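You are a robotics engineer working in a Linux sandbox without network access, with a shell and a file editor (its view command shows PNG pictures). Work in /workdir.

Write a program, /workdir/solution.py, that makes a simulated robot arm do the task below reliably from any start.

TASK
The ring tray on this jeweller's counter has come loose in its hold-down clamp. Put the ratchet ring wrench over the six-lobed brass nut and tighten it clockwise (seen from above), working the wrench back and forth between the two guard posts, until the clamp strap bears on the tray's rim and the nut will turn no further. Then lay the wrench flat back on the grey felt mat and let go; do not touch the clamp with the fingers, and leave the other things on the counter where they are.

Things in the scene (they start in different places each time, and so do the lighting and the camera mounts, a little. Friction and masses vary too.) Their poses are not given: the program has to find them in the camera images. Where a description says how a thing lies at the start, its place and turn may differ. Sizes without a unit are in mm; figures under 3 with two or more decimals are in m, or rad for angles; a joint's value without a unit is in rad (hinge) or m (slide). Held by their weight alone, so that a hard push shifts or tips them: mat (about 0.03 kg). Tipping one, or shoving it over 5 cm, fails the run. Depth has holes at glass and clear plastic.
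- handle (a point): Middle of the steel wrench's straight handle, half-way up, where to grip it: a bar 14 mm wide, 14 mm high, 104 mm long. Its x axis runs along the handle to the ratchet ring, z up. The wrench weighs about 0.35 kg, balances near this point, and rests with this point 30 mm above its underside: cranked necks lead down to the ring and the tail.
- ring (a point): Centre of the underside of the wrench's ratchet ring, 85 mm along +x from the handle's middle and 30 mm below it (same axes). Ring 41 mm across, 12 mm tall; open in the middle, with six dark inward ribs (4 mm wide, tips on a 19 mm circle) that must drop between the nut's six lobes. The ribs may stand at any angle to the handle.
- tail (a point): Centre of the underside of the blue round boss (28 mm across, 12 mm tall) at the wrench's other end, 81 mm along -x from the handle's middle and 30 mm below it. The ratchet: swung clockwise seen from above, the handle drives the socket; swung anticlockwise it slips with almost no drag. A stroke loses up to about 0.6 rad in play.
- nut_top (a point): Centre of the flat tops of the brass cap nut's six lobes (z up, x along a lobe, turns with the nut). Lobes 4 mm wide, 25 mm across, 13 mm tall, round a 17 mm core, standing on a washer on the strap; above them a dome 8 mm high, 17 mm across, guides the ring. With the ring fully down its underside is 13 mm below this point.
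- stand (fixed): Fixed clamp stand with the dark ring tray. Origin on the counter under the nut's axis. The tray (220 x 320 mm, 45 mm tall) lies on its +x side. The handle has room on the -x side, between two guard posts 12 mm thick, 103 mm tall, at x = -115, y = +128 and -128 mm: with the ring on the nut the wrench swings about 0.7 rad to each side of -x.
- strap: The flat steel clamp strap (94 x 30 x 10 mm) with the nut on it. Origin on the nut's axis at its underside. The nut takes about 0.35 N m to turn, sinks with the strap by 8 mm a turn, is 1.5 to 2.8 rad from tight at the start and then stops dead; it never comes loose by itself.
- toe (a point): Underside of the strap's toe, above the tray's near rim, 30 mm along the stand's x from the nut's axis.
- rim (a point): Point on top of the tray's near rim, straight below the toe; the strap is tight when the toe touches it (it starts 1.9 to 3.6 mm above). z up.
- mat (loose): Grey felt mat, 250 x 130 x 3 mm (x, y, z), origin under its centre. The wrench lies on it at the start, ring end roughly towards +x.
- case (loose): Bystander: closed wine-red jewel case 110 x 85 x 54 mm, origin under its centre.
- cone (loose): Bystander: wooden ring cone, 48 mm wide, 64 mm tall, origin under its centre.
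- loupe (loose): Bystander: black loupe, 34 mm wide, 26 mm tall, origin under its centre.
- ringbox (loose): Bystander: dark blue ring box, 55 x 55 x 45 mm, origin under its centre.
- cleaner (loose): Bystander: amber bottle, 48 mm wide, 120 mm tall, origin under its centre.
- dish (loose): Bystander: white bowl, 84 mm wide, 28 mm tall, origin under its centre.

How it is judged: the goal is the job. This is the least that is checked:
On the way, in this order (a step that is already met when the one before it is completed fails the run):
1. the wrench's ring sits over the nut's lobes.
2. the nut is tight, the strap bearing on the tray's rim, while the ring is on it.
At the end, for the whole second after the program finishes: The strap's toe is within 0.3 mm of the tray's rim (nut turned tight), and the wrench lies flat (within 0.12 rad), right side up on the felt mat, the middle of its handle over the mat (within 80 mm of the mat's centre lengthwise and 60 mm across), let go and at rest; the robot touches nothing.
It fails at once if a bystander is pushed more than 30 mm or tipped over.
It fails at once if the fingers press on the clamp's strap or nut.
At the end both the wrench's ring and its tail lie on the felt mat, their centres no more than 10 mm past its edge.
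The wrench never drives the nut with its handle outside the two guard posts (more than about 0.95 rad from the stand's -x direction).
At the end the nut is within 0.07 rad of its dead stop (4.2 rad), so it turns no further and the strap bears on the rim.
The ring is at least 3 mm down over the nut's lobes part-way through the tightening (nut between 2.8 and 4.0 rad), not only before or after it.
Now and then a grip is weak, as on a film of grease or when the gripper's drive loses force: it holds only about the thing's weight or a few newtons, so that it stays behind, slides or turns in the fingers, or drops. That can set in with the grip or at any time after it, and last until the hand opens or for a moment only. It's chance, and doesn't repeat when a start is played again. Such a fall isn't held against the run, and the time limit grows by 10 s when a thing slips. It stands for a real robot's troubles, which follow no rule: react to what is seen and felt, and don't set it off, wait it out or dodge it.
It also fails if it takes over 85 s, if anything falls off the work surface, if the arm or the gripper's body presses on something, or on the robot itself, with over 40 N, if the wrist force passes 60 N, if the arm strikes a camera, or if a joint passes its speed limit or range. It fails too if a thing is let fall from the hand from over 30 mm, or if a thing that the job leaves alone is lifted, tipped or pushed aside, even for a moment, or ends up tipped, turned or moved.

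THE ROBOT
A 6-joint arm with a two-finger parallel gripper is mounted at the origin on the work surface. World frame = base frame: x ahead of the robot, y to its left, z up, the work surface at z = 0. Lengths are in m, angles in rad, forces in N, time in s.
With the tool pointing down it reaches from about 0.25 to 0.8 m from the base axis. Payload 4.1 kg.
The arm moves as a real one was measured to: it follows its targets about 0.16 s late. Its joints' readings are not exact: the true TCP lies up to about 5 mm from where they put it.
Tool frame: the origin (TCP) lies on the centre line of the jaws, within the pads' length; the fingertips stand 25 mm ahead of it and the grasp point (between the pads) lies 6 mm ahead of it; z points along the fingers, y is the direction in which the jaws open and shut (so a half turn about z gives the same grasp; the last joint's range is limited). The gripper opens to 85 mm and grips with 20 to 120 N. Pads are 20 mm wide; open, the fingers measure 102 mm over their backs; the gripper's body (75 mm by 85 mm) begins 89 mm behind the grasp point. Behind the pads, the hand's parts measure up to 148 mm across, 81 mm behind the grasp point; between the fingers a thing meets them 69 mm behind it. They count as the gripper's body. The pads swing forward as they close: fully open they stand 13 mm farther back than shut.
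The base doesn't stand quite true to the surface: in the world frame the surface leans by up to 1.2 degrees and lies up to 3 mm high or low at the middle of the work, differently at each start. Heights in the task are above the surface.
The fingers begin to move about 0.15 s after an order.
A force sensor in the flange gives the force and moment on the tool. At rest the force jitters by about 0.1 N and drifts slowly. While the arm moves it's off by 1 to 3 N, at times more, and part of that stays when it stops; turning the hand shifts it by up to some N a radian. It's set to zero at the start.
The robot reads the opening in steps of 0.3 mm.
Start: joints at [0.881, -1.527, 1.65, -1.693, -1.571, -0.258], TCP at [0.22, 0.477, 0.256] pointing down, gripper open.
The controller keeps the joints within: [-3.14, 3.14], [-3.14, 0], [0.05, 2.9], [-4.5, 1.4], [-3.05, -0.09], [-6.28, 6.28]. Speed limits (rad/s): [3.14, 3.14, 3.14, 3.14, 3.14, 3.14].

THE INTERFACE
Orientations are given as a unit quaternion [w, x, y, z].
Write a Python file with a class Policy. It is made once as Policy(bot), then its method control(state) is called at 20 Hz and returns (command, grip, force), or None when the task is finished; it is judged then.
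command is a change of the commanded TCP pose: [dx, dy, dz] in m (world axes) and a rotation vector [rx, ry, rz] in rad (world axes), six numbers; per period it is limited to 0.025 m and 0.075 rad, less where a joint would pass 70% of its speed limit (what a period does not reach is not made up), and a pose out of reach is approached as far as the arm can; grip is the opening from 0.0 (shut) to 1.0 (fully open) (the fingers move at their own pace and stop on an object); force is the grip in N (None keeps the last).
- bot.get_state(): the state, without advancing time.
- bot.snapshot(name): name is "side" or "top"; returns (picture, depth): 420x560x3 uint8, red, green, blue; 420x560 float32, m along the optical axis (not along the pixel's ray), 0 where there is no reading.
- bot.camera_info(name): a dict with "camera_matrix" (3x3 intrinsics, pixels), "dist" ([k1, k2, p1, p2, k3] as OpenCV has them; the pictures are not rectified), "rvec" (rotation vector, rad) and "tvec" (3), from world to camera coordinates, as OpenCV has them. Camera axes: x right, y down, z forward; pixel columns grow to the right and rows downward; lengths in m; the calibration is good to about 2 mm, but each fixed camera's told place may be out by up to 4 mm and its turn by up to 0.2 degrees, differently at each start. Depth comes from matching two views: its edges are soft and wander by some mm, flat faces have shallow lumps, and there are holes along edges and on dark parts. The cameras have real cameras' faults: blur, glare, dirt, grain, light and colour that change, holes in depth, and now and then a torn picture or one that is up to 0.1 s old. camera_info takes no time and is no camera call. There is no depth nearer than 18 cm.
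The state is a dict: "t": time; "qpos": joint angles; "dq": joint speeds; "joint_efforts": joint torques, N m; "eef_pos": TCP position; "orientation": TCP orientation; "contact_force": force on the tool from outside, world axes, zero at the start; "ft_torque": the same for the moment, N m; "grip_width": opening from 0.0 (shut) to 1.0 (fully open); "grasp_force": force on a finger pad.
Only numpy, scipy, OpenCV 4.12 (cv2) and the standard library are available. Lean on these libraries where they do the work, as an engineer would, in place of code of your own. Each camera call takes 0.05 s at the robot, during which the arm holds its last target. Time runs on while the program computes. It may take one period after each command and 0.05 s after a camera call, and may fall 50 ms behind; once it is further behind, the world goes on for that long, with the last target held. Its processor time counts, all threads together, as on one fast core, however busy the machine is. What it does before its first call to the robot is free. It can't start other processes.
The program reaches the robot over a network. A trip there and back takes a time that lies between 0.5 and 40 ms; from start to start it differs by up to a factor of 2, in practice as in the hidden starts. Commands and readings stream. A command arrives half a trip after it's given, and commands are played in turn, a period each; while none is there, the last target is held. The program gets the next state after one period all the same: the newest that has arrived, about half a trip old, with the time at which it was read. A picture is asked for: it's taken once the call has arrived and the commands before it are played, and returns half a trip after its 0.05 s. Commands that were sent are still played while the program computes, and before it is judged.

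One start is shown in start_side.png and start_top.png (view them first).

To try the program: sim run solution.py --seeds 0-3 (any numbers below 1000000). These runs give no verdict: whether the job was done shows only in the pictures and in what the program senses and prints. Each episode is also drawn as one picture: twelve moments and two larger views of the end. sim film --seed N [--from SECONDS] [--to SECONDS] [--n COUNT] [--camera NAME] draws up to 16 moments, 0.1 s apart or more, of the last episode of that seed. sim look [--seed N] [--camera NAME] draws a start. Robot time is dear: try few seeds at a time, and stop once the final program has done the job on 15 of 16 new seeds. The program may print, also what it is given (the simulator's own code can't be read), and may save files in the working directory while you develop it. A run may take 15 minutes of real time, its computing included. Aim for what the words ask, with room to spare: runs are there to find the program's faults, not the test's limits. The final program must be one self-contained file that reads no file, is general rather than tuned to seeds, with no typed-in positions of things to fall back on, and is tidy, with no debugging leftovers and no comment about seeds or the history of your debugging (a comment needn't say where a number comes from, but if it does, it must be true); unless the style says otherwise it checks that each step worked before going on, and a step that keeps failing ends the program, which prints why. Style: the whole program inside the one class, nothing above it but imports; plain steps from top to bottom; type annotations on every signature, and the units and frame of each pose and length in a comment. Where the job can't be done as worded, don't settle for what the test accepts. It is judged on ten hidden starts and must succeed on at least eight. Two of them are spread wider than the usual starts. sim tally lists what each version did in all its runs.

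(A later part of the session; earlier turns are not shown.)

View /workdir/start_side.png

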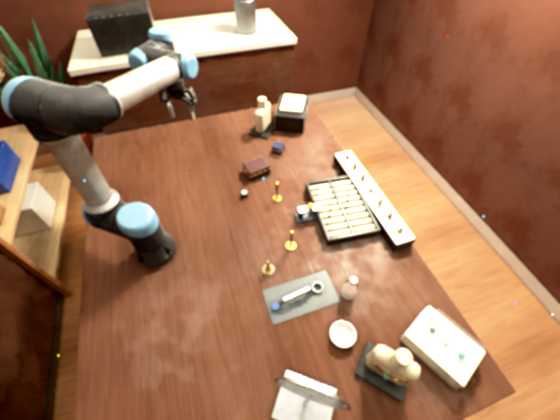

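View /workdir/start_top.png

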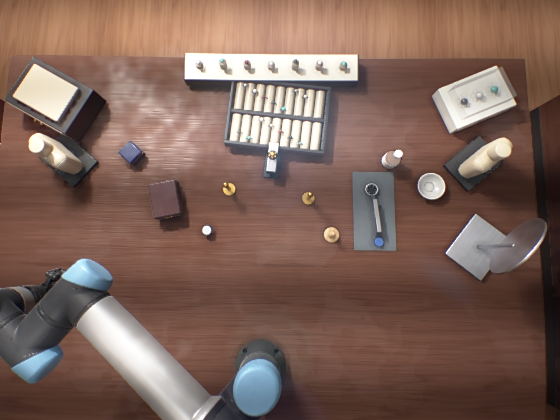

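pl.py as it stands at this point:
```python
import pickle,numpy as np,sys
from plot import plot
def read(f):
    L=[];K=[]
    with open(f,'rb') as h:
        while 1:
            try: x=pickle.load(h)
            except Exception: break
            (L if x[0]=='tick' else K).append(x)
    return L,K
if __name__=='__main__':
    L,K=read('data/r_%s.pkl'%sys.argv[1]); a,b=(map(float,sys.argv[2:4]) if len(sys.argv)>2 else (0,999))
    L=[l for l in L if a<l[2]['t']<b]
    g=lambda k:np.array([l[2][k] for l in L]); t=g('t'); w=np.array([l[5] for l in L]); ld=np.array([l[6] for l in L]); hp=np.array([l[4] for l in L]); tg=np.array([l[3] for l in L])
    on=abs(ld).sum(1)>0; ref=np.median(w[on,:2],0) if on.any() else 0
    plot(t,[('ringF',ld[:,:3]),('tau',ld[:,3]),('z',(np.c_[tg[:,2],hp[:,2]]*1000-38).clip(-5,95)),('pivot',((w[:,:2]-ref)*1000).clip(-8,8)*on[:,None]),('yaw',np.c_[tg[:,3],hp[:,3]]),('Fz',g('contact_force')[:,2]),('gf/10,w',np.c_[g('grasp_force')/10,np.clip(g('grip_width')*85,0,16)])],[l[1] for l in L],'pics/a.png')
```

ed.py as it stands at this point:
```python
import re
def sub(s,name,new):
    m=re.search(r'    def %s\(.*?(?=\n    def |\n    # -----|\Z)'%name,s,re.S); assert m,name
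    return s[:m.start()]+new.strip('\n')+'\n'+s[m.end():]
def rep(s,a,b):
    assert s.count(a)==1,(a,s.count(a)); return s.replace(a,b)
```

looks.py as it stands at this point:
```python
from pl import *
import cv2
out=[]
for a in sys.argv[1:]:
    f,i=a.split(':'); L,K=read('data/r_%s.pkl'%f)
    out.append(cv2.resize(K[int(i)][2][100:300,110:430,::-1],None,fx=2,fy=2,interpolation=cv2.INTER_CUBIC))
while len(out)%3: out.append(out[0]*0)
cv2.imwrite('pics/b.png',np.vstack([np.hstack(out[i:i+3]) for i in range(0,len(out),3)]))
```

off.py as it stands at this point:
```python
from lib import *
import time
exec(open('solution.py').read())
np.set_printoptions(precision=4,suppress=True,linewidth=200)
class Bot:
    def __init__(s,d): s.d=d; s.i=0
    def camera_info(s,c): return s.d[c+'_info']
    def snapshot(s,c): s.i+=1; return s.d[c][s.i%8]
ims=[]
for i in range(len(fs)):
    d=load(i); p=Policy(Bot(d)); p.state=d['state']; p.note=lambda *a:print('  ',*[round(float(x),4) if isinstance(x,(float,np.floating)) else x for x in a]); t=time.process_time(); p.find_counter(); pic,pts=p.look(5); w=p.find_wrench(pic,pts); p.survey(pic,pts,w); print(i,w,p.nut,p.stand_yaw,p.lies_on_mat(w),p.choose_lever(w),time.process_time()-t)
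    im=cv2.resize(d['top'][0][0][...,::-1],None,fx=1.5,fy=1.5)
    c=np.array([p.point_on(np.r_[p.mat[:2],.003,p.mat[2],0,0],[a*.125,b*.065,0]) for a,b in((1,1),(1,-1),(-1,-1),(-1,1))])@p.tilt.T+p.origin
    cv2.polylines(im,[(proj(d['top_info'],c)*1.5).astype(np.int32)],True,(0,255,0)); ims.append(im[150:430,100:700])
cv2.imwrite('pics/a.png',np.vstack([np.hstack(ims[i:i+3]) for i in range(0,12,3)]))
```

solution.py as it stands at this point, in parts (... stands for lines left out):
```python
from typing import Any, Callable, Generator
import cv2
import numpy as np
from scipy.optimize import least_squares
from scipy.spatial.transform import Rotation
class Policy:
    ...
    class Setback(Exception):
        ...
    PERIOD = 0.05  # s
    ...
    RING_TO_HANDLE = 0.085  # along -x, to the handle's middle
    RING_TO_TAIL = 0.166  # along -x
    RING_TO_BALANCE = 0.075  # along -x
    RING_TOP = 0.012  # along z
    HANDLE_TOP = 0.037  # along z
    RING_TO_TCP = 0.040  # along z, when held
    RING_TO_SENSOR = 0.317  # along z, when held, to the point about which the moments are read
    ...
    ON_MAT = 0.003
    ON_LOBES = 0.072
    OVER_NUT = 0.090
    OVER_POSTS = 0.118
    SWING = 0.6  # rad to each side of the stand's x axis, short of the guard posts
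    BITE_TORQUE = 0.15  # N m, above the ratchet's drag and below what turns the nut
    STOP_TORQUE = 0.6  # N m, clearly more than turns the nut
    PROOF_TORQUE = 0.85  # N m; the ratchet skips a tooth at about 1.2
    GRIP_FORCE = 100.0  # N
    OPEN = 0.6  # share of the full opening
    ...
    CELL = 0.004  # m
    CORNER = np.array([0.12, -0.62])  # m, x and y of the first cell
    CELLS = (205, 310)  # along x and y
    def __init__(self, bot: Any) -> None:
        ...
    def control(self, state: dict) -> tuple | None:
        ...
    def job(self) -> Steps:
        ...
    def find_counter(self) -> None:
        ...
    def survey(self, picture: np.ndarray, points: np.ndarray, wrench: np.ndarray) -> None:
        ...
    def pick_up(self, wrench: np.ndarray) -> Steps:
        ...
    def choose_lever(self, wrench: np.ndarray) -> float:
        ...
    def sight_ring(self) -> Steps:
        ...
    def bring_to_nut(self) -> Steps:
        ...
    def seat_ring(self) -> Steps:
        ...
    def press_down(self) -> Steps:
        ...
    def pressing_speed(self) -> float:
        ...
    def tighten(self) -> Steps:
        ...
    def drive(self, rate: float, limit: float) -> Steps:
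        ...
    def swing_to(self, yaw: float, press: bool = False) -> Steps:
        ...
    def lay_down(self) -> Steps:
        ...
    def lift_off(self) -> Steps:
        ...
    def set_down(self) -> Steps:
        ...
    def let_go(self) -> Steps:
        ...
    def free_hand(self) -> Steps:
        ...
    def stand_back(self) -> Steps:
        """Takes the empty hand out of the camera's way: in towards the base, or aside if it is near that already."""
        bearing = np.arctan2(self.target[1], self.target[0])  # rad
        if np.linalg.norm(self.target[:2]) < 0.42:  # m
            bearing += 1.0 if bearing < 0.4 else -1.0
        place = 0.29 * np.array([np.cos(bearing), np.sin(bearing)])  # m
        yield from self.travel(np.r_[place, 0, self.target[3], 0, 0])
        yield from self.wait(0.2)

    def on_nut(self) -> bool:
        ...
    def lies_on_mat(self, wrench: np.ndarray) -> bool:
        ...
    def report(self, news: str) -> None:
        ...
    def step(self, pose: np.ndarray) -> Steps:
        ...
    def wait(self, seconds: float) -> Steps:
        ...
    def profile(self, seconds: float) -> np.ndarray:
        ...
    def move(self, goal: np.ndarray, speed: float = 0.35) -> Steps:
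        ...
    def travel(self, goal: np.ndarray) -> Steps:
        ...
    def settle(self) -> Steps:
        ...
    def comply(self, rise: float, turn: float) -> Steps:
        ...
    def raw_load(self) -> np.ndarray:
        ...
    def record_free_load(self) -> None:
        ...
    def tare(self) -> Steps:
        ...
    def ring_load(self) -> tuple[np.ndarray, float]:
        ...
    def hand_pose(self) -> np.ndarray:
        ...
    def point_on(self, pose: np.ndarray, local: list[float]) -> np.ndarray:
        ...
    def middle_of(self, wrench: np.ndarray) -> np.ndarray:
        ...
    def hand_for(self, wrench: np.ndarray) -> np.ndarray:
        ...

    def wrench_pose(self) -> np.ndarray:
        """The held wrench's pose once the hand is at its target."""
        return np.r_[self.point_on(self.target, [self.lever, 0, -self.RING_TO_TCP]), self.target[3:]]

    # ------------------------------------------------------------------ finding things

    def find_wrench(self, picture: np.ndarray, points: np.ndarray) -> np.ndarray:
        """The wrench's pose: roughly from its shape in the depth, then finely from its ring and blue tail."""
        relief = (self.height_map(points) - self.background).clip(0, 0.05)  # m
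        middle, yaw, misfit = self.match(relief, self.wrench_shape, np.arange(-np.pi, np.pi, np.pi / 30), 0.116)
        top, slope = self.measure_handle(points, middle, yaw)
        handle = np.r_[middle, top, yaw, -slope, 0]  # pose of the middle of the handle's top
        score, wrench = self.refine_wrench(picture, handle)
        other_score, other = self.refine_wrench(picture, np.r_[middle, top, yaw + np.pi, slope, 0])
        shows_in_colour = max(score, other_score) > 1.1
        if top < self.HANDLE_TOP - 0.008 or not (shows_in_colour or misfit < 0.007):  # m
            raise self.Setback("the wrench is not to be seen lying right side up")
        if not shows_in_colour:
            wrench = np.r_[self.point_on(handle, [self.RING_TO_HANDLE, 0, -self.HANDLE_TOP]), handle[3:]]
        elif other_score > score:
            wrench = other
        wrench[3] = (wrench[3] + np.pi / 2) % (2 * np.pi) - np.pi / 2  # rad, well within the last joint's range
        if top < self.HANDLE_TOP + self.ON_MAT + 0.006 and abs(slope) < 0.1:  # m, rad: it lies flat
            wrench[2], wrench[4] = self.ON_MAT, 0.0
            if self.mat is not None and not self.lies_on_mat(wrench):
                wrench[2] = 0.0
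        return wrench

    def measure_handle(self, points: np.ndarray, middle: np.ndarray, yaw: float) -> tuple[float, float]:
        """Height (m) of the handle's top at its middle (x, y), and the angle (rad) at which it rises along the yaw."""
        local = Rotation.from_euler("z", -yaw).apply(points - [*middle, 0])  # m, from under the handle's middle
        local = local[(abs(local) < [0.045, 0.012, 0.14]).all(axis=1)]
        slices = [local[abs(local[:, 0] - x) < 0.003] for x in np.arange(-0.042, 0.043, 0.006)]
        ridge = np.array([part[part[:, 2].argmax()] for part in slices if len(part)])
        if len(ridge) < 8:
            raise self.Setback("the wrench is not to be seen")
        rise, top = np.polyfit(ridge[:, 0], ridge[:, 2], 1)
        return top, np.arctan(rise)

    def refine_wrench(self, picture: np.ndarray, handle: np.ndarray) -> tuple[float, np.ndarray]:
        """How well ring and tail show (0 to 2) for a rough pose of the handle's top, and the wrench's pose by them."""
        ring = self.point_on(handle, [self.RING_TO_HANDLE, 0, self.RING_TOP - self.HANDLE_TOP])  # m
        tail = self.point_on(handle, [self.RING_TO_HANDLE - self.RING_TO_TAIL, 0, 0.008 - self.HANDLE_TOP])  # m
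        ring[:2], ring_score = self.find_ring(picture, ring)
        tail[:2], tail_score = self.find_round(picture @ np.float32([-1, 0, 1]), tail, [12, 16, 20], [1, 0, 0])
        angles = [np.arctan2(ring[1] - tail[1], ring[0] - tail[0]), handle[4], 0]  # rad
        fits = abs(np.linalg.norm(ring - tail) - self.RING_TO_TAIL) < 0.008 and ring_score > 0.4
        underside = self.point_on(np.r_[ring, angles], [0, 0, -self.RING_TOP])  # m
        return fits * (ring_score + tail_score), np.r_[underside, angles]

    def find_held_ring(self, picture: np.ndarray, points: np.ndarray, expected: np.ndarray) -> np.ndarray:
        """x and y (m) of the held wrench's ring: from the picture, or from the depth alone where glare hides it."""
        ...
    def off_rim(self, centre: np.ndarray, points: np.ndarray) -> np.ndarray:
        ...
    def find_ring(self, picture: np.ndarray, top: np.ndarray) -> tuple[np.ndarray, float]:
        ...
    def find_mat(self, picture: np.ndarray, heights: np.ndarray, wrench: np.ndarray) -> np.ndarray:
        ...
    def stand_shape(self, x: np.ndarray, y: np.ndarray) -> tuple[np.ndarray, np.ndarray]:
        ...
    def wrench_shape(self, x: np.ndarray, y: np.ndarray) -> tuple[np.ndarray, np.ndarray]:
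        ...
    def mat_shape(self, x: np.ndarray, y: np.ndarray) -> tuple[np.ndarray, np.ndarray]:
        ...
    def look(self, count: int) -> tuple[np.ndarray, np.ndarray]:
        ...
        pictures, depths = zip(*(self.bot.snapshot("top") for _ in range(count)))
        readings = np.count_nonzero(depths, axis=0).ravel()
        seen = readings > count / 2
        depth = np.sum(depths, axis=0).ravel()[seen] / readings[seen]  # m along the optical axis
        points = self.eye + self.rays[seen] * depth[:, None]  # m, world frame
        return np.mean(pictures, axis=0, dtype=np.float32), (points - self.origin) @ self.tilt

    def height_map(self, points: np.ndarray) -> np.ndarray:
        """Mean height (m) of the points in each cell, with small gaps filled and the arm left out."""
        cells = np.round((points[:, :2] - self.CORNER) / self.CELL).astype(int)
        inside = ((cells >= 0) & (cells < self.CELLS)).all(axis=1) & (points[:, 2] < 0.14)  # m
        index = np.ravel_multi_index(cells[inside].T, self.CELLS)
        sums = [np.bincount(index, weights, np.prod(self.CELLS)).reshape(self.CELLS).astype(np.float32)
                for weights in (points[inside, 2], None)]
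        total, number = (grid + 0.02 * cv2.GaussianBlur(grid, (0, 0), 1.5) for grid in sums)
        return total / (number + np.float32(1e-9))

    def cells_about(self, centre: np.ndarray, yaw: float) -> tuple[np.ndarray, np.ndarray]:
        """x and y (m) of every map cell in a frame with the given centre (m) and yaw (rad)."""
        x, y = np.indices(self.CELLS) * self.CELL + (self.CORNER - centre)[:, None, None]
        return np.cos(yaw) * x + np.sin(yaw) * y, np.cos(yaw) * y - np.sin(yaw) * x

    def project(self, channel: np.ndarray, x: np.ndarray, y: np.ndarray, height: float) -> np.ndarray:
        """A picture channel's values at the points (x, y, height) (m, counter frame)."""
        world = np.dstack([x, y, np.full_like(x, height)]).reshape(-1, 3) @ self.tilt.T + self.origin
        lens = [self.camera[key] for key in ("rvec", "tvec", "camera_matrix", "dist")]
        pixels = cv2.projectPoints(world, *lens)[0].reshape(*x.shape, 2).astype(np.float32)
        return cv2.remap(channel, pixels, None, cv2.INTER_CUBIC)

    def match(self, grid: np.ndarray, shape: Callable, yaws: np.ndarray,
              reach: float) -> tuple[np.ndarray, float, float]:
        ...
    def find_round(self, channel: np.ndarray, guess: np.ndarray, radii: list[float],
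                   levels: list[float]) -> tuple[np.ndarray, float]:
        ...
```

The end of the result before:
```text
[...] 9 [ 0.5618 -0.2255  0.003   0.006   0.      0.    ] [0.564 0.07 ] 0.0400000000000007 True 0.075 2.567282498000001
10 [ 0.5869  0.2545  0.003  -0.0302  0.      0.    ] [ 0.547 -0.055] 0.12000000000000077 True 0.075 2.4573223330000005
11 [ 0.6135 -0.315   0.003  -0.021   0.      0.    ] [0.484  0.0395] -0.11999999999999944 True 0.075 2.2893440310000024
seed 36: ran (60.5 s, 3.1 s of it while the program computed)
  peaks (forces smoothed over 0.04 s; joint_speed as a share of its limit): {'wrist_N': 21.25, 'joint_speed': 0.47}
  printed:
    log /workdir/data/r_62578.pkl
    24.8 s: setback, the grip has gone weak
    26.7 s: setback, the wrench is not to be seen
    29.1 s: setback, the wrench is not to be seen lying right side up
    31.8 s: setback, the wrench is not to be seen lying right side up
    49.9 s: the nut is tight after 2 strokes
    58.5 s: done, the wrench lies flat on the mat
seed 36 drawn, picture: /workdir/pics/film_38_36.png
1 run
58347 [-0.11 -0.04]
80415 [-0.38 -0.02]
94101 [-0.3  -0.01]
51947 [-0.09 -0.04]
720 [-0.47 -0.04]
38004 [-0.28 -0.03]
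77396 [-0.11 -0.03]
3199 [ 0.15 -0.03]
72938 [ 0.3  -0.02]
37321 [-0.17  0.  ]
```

```bash
cd /workdir; python3 looks.py 62578:4 62578:5 62578:6; cat > view.py <<'E'
from pl import *
np.set_printoptions(precision=4,suppress=True,linewidth=200)
exec(open('solution.py').read())
class Bot:
    def __init__(s,c): s.c=c
    def camera_info(s,c): return s.c
ims=[]
for f,idx in(('62578',(4,5,6,7)),('96816',(4,5)),('33605',(4,)),('72938',(4,)),('1448',(4,5)),('94694',(5,)),('37321',(3,4))):
    L,K=read('data/r_%s.pkl'%f); _,t,pic,pts,tg,tilt,org,cam=K[1]; p=Policy(Bot(cam)); p.tilt,p.origin=tilt,org
    pic=pic.astype(np.float32); w=p.find_wrench(pic,pts); p.survey(pic,pts,w)
    for i in idx:
        pic,pts=K[i][2].astype(np.float32),K[i][3]
        rel=(p.height_map(pts)-p.background).clip(0,.05)
        m=p.match(rel,p.wrench_shape,np.arange(-np.pi,np.pi,np.pi/30),.116); 
        try: r=p.find_wrench(pic,pts)
        except Exception as e: r=e
        print(f,i,m[0],round(m[1],2),round(m[2],4),r)
        if f=='62578': im=cv2.applyColorMap((rel/.05*255).astype(np.uint8),cv2.COLORMAP_TURBO); cv2.circle(im,tuple(((m[0]-p.CORNER)/p.CELL).astype(int)[::-1].tolist()),3,(255,255,255)); ims.append(im[::-1,::-1])
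cv2.imwrite('pics/a.png',cv2.resize(np.vstack([np.hstack(ims[:2]),np.hstack(ims[2:])]),None,fx=2.5,fy=2.5))
E
python3 view.py
```

View /workdir/pics/b.png

View /workdir/pics/a.png

```text
62578 4 [ 0.22  -0.012] 2.72 0.0092 the wrench is not to be seen
62578 5 [ 0.4   -0.016] 3.04 0.01 the wrench is not to be seen lying right side up
62578 6 [ 0.4   -0.016] 3.04 0.0099 the wrench is not to be seen lying right side up
62578 7 [ 0.432 -0.02 ] -0.1 0.0098 [ 0.514  -0.0239  0.0645 -0.0438 -0.3357  0.    ]
96816 4 [ 0.444 -0.096] -0.21 0.0095 [ 0.5487 -0.112   0.0641 -0.1541 -0.4399  0.    ]
96816 5 [ 0.468 -0.1  ] -0.21 0.0092 [ 0.5511 -0.1121  0.0662 -0.1672 -0.361   0.    ]
33605 4 [ 0.46 -0.06] 0.63 0.0112 [ 0.5208 -0.0085  0.0704  0.6551 -0.3429  0.    ]
72938 4 [ 0.492 -0.068] 0.42 0.0083 [ 0.5655 -0.0261  0.0681  0.4847 -0.374   0.    ]
1448 4 [0.424 0.196] -0.1 0.0051 [ 0.5074  0.1867  0.     -0.0812  0.      0.    ]
1448 5 [0.404 0.332] 0.1 0.0053 [0.4906 0.336  0.003  0.0837 0.     0.    ]
94694 5 [ 0.556 -0.084] -2.93 0.0085 the wrench is not to be seen lying right side up
37321 3 [0.376 0.024] -0.73 0.0053 [ 0.4366 -0.0278  0.     -0.6828  0.      0.    ]
37321 4 [0.372 0.024] -0.73 0.0052 [ 0.4345 -0.0307  0.     -0.698   0.      0.    ]
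```

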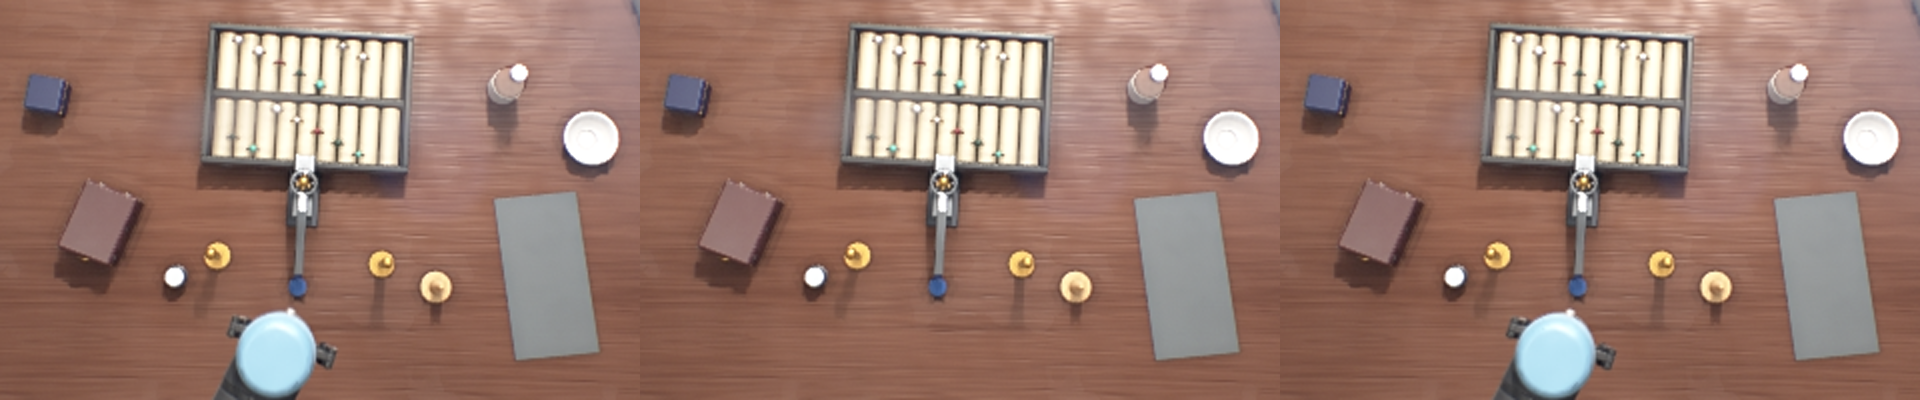

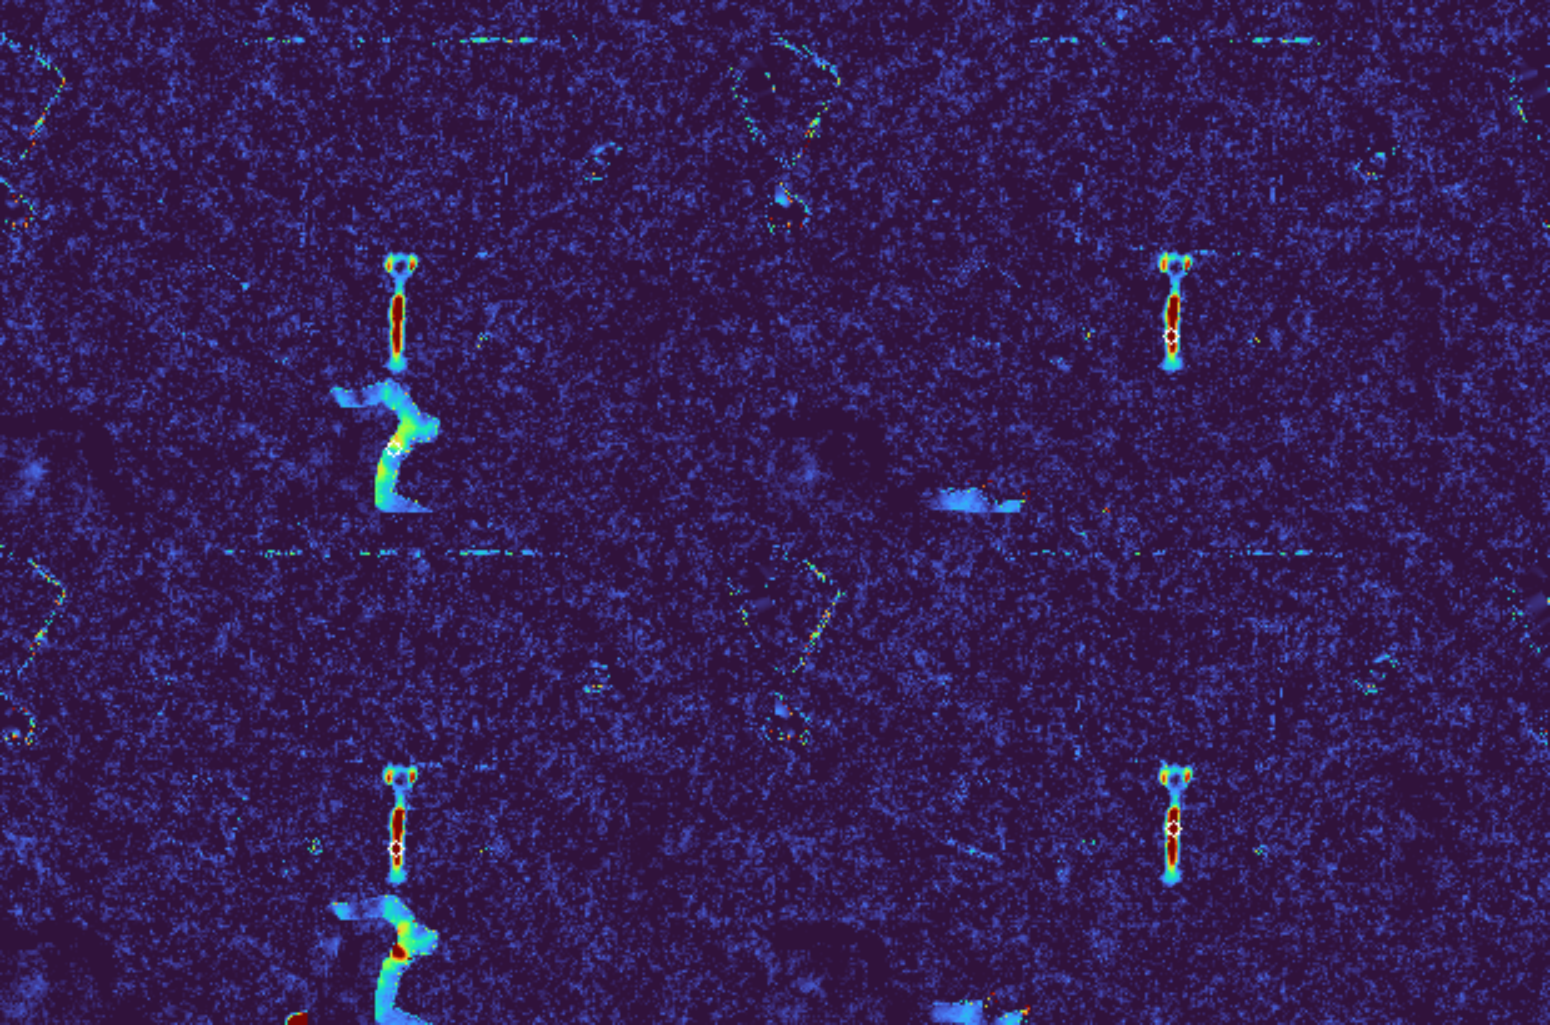

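```bash
cd /workdir; cat > e1.py <<'E'
from ed import *
s=open('solution.py').read()
s=sub(s,'find_wrench','''
    def find_wrench(self, picture: np.ndarray, points: np.ndarray) -> np.ndarray:
        """The wrench's pose: roughly from its shape in the depth, then finely from its ring and blue tail."""
        relief = (self.height_map(points) - self.background).clip(0, 0.05)  # m
        middle, yaw, misfit = self.match(relief, self.wrench_shape, np.arange(-np.pi, np.pi, np.pi / 30), 0.116)
        axis = np.array([np.cos(yaw), np.sin(yaw)])
        scores, poses = zip(*(self.fit_wrench(picture, points, middle + along * axis, heading)
                              for along in (0, -0.022, 0.022) for heading in (yaw, yaw + np.pi)))  # m, rad
        wrench = poses[np.argmax(scores)]
        if max(scores) > 0:
            middle = self.point_on(wrench, [-self.RING_TO_HANDLE, 0, self.HANDLE_TOP])[:2]  # m
            score, refined = self.fit_wrench(picture, points, middle, wrench[3])
            wrench = refined if score > 0 else wrench
        underside = self.point_on(wrench, [-self.RING_TO_HANDLE, 0, 0])[2]  # m, below the handle's middle
        if underside < -0.008 or (max(scores) == 0 and misfit > 0.007):  # m
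            raise self.Setback("the wrench is not to be seen lying right side up")
        wrench[3] = (wrench[3] + np.pi / 2) % (2 * np.pi) - np.pi / 2  # rad, well within the last joint's range
        if underside < self.ON_MAT + 0.006 and abs(wrench[4]) < 0.1:  # m, rad: it lies flat
            wrench[2], wrench[4] = self.ON_MAT, 0.0
            if self.mat is not None and not self.lies_on_mat(wrench):
                wrench[2] = 0.0
        return wrench

    def fit_wrench(self, picture: np.ndarray, points: np.ndarray, middle: np.ndarray,
                   yaw: float) -> tuple[float, np.ndarray]:
        """Score and pose of a wrench with its handle's middle near x, y (m), at about this yaw (rad).

        Where ring and tail do not show in the picture, the score is 0 and the pose is from the depth alone.
        """
        top, slope = self.measure_handle(points, middle, yaw)
        handle = np.r_[middle, top, yaw, -slope, 0]  # pose of the middle of the handle's top
        ring = self.point_on(handle, [self.RING_TO_HANDLE, 0, self.RING_TOP - self.HANDLE_TOP])  # m
        tail = self.point_on(handle, [self.RING_TO_HANDLE - self.RING_TO_TAIL, 0, 0.008 - self.HANDLE_TOP])  # m
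        ring[:2], ring_score = self.find_ring(picture, ring)
        tail[:2], tail_score = self.find_round(picture @ np.float32([-1, 0, 1]), tail, [12, 16, 20], [1, 0, 0])
        score = ring_score + tail_score
        if score < 1.2 or ring_score < 0.45 or abs(np.linalg.norm(ring - tail) - self.RING_TO_TAIL) > 0.008:  # m
            return 0.0, np.r_[self.point_on(handle, [self.RING_TO_HANDLE, 0, -self.HANDLE_TOP]), handle[3:]]
        angles = [np.arctan2(ring[1] - tail[1], ring[0] - tail[0]), -slope, 0]  # rad
        return score, np.r_[self.point_on(np.r_[ring, angles], [0, 0, -self.RING_TOP]), angles]
''')
s=sub(s,'refine_wrench','@@'); s=s.replace('@@\n\n','')
s=rep(s,'''        if len(ridge) < 8:
            raise self.Setback("the wrench is not to be seen")
''','''        if len(ridge) < 8:
            return 0.0, 0.0
''')
s=sub(s,'height_map','''
    def height_map(self, points: np.ndarray) -> np.ndarray:
        """Mean height (m) of the points in each cell, less the arm and the false depth along its outline."""
        eye = (self.eye - self.origin) @ self.tilt  # m
        tall = points[points[:, 2] > 0.25]  # m
        behind = eye + (tall - eye) * eye[2] / (eye[2] - tall[:, 2:])  # m, the places on the counter that these hide
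        hidden = cv2.dilate(np.uint8(self.sum_in_cells(behind) > 0), np.ones((15, 15)))
        low = points[points[:, 2] < 0.14]  # m
        sums = self.sum_in_cells(low, low[:, 2]), self.sum_in_cells(low)
        total, number = (grid + 0.02 * cv2.GaussianBlur(grid, (0, 0), 1.5) for grid in sums)  # fills small gaps
        return np.where(hidden, 0, total / (number + np.float32(1e-9)))

    def sum_in_cells(self, points: np.ndarray, values: np.ndarray | None = None) -> np.ndarray:
        """The sum of the points' values, or else their number, in each map cell; points in m."""
        edges = [corner + self.CELL * np.array([-0.5, cells - 0.5]) for corner, cells in zip(self.CORNER, self.CELLS)]
        return np.histogram2d(points[:, 0], points[:, 1], self.CELLS, edges, weights=values)[0].astype(np.float32)
''')
s=rep(s,'''in towards the base, or aside if it is near that already."""''','''in towards the base and, if that is not enough, aside."""''')
s=rep(s,"if np.linalg.norm(self.target[:2]) < 0.42:  # m","if np.linalg.norm(self.target[:2]) < 0.42 or abs(bearing) < 0.3:  # m, rad")
open('solution.py','w').write(s)
E
python3 e1.py; awk 'length>120' solution.py; python3 view.py; python3 off.py | cut -c1-130
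```

```text
62578 4 [ 0.432 -0.02 ] -0.1 0.0099 [ 0.5141 -0.0241  0.0616 -0.0472 -0.3445  0.    ]
62578 5 [ 0.4   -0.016] 3.04 0.01 [ 0.5144 -0.0242  0.0626 -0.0464 -0.351   0.    ]
62578 6 [ 0.432 -0.02 ] -0.1 0.01 [ 0.5142 -0.0241  0.0622 -0.0466 -0.3522  0.    ]
62578 7 [ 0.432 -0.02 ] -0.1 0.0098 [ 0.5143 -0.0241  0.0645 -0.0454 -0.3703  0.    ]
96816 4 [ 0.444 -0.096] -0.21 0.0095 [ 0.5512 -0.1121  0.0661 -0.1541 -0.3778  0.    ]
96816 5 [ 0.468 -0.1  ] -0.21 0.0092 [ 0.5515 -0.1121  0.0625 -0.1683 -0.3497  0.    ]
33605 4 [ 0.46 -0.06] 0.63 0.0112 [ 0.519  -0.0082  0.0733  0.6677 -0.4229  0.    ]
72938 4 [ 0.492 -0.068] 0.42 0.0083 [ 0.566  -0.0261  0.0657  0.4831 -0.3823  0.    ]
1448 4 [0.424 0.196] -0.1 0.0051 [ 0.5074  0.1867  0.     -0.0819  0.      0.    ]
1448 5 [0.404 0.332] 0.1 0.0053 [0.4906 0.336  0.003  0.0839 0.     0.    ]
94694 5 [ 0.556 -0.084] -2.93 0.0085 the wrench is not to be seen lying right side up
37321 3 [0.376 0.024] -0.73 0.0053 [ 0.4365 -0.0282  0.     -0.6838  0.      0.    ]
37321 4 [0.372 0.024] -0.73 0.0052 [ 0.4348 -0.0309  0.     -0.6972  0.      0.    ]
0 [ 0.4156 -0.1948  0.003   2.9275  0.      0.    ] [0.536  0.0295] -0.15999999999999948 True 0.075 2.863536803
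1 [ 0.3972 -0.1916  0.003   3.0557  0.      0.    ] [0.5725 0.066 ] -0.03999999999999937 True 0.075 2.723171953
2 [ 0.4174 -0.2353  0.003   3.4172  0.      0.    ] [0.5205 0.0905] 6.661338147750939e-16 True 0.075 2.7662877370000007
3 [0.364  0.3746 0.003  3.0074 0.     0.    ] [0.525  0.0775] 0.20000000000000084 True 0.075 3.335376322
4 [0.5339 0.397  0.003  0.2218 0.     0.    ] [ 0.6365 -0.0015] -0.1999999999999995 True 0.075 3.3941156489999997
5 [ 0.4988 -0.2768  0.003  -0.0623  0.      0.    ] [0.5255 0.082 ] 0.08000000000000074 True 0.075 3.146830742999999
6 [ 0.5859 -0.3817  0.003   0.4363  0.      0.    ] [0.6155 0.03  ] -0.11999999999999944 True 0.075 3.1791453810000014
7 [ 0.587   0.315   0.003  -0.3498  0.      0.    ] [ 0.532 -0.041] 0.08000000000000074 True 0.075 3.226285310999998
8 [ 0.5114 -0.264   0.003   0.0121  0.      0.    ] [ 0.6335 -0.016 ] 0.0400000000000007 True 0.075 3.097019668999998
9 [ 0.5618 -0.2255  0.003   0.006   0.      0.    ] [0.564 0.07 ] 0.0400000000000007 True 0.075 2.917718747000002
10 [ 0.5871  0.254   0.003  -0.0333  0.      0.    ] [ 0.547 -0.055] 0.12000000000000077 True 0.075 2.958377542000001
11 [ 0.6137 -0.3145  0.003  -0.0179  0.      0.    ] [0.484  0.0395] -0.11999999999999944 True 0.075 3.5307270770000017
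```

```bash
cd /workdir; sim run solution.py --seeds 1000-1007 | tee f1.txt
```

```text
seed 1000: ran (47.42 s, 2.08 s of it while the program computed)
  peaks (forces smoothed over 0.04 s; joint_speed as a share of its limit): {'wrist_N': 12.75, 'joint_speed': 0.48}
  printed:
    36.4 s: the nut is tight after 4 strokes
    45.3 s: done, the wrench lies flat on the mat
seed 1001: ran (49.44 s, 1.27 s of it while the program computed)
  peaks (forces smoothed over 0.04 s; joint_speed as a share of its limit): {'wrist_N': 15.23, 'joint_speed': 0.47}
  printed:
    38.7 s: the nut is tight after 5 strokes
    47.3 s: done, the wrench lies flat on the mat
seed 1002: ran (43.37 s, 2.42 s of it while the program computed)
  peaks (forces smoothed over 0.04 s; joint_speed as a share of its limit): {'wrist_N': 14.5, 'joint_speed': 0.51}
  printed:
    31.9 s: the nut is tight after 3 strokes
    41.3 s: done, the wrench lies flat on the mat
seed 1003: ran (40.87 s, 1.67 s of it while the program computed)
  peaks (forces smoothed over 0.04 s; joint_speed as a share of its limit): {'wrist_N': 9.54, 'joint_speed': 0.52}
  printed:
    30.1 s: the nut is tight after 3 strokes
    38.8 s: done, the wrench lies flat on the mat
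seed 1004: ran (44.28 s, 1.62 s of it while the program computed)
  peaks (forces smoothed over 0.04 s; joint_speed as a share of its limit): {'wrist_N': 16.85, 'joint_speed': 0.45}
  printed:
    33.3 s: the nut is tight after 4 strokes
    42.2 s: done, the wrench lies flat on the mat
seed 1005: ran (39.53 s, 1.49 s of it while the program computed)
  peaks (forces smoothed over 0.04 s; joint_speed as a share of its limit): {'wrist_N': 12.71, 'joint_speed': 0.46}
  printed:
    28.8 s: the nut is tight after 3 strokes
    37.4 s: done, the wrench lies flat on the mat
seed 1006: ran (47.22 s, 1.79 s of it while the program computed)
  peaks (forces smoothed over 0.04 s; joint_speed as a share of its limit): {'wrist_N': 14.96, 'joint_speed': 0.47}
  printed:
    35.7 s: the nut is tight after 4 strokes
    44.9 s: done, the wrench lies flat on the mat
seed 1007: ran (40.46 s, 1.66 s of it while the program computed)
  peaks (forces smoothed over 0.04 s; joint_speed as a share of its limit): {'wrist_N': 8.89, 'joint_speed': 0.48}
  printed:
    29.2 s: the nut is tight after 3 strokes
    38.3 s: done, the wrench lies flat on the mat
seed 1000 drawn, picture: /workdir/pics/film_46_1000.png
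seed 1001 drawn, picture: /workdir/pics/film_46_1001.png
seed 1002 drawn, picture: /workdir/pics/film_46_1002.png
seed 1003 drawn, picture: /workdir/pics/film_46_1003.png
seed 1004 drawn, picture: /workdir/pics/film_46_1004.png
seed 1005 drawn, picture: /workdir/pics/film_46_1005.png
seed 1006 drawn, picture: /workdir/pics/film_46_1006.png
seed 1007 drawn, picture: /workdir/pics/film_46_1007.png
8 run
```

```bash
cd /workdir; sim run solution.py --seeds 1008-1015 | tee f2.txt | grep -v drawn; sim tally | tail -3; python3 - <<'E'
import cv2,glob,numpy as np
fs=sorted(glob.glob('pics/film_*_10[01][0-9].png'),key=lambda f:f[-8:]); print(len(fs))
ims=[cv2.resize(cv2.imread(f)[760:1020,90:510],None,fx=1.15,fy=1.15) for f in fs]
cv2.imwrite('pics/a.png',np.vstack([np.hstack(ims[i:i+4]) for i in range(0,16,4)]))
E
```

View /workdir/pics/a.png

```text
seed 1008: ran (46.31 s, 1.57 s of it while the program computed)
  peaks (forces smoothed over 0.04 s; joint_speed as a share of its limit): {'wrist_N': 19.86, 'joint_speed': 0.48}
  printed:
    35.4 s: the nut is tight after 5 strokes
    44.2 s: done, the wrench lies flat on the mat
seed 1009: ran (43.47 s, 1.43 s of it while the program computed)
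  peaks (forces smoothed over 0.04 s; joint_speed as a share of its limit): {'wrist_N': 17.69, 'joint_speed': 0.47}
  printed:
    32.8 s: the nut is tight after 4 strokes
    41.4 s: done, the wrench lies flat on the mat
seed 1010: ran (47.39 s, 1.82 s of it while the program computed)
  peaks (forces smoothed over 0.04 s; joint_speed as a share of its limit): {'wrist_N': 9.4, 'joint_speed': 0.48}
  printed:
    35.9 s: the nut is tight after 4 strokes
    45.1 s: done, the wrench lies flat on the mat
seed 1011: ran (50.71 s, 1.61 s of it while the program computed)
  peaks (forces smoothed over 0.04 s; joint_speed as a share of its limit): {'wrist_N': 9.92, 'joint_speed': 0.5}
  printed:
    39.6 s: the nut is tight after 5 strokes
    48.5 s: done, the wrench lies flat on the mat
seed 1012: ran (44.68 s, 1.68 s of it while the program computed)
  peaks (forces smoothed over 0.04 s; joint_speed as a share of its limit): {'wrist_N': 8.79, 'joint_speed': 0.46}
  printed:
    33.5 s: the nut is tight after 4 strokes
    42.5 s: done, the wrench lies flat on the mat
seed 1013: ran (46.8 s, 1.32 s of it while the program computed)
  peaks (forces smoothed over 0.04 s; joint_speed as a share of its limit): {'wrist_N': 9.37, 'joint_speed': 0.47}
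  printed:
    35.6 s: the nut is tight after 4 strokes
    44.8 s: done, the wrench lies flat on the mat
seed 1014: ran (48.07 s, 2.02 s of it while the program computed)
  peaks (forces smoothed over 0.04 s; joint_speed as a share of its limit): {'wrist_N': 9.31, 'joint_speed': 0.48}
  printed:
    36.3 s: the nut is tight after 5 strokes
    45.6 s: done, the wrench lies flat on the mat
seed 1015: ran (42.6 s, 1.33 s of it while the program computed)
  peaks (forces smoothed over 0.04 s; joint_speed as a share of its limit): {'wrist_N': 9.85, 'joint_speed': 0.47}
  printed:
    31.7 s: the nut is tight after 3 strokes
    40.5 s: done, the wrench lies flat on the mat
8 run
version 13, t6.py: 1 runs, on seeds 35; peak wrist force 15 N, highest fall 2 mm, largest shift of a thing to be left alone 0 mm
version 14, t1.py: 1 runs, on seeds 36; peak wrist force 21 N, highest fall 3 mm, largest shift of a thing to be left alone 0 mm
version 15, solution.py as it stands: 16 runs, on seeds 1000-1015; peak wrist force 20 N, highest fall 0 mm, largest shift of a thing to be left alone 0 mm
16
```

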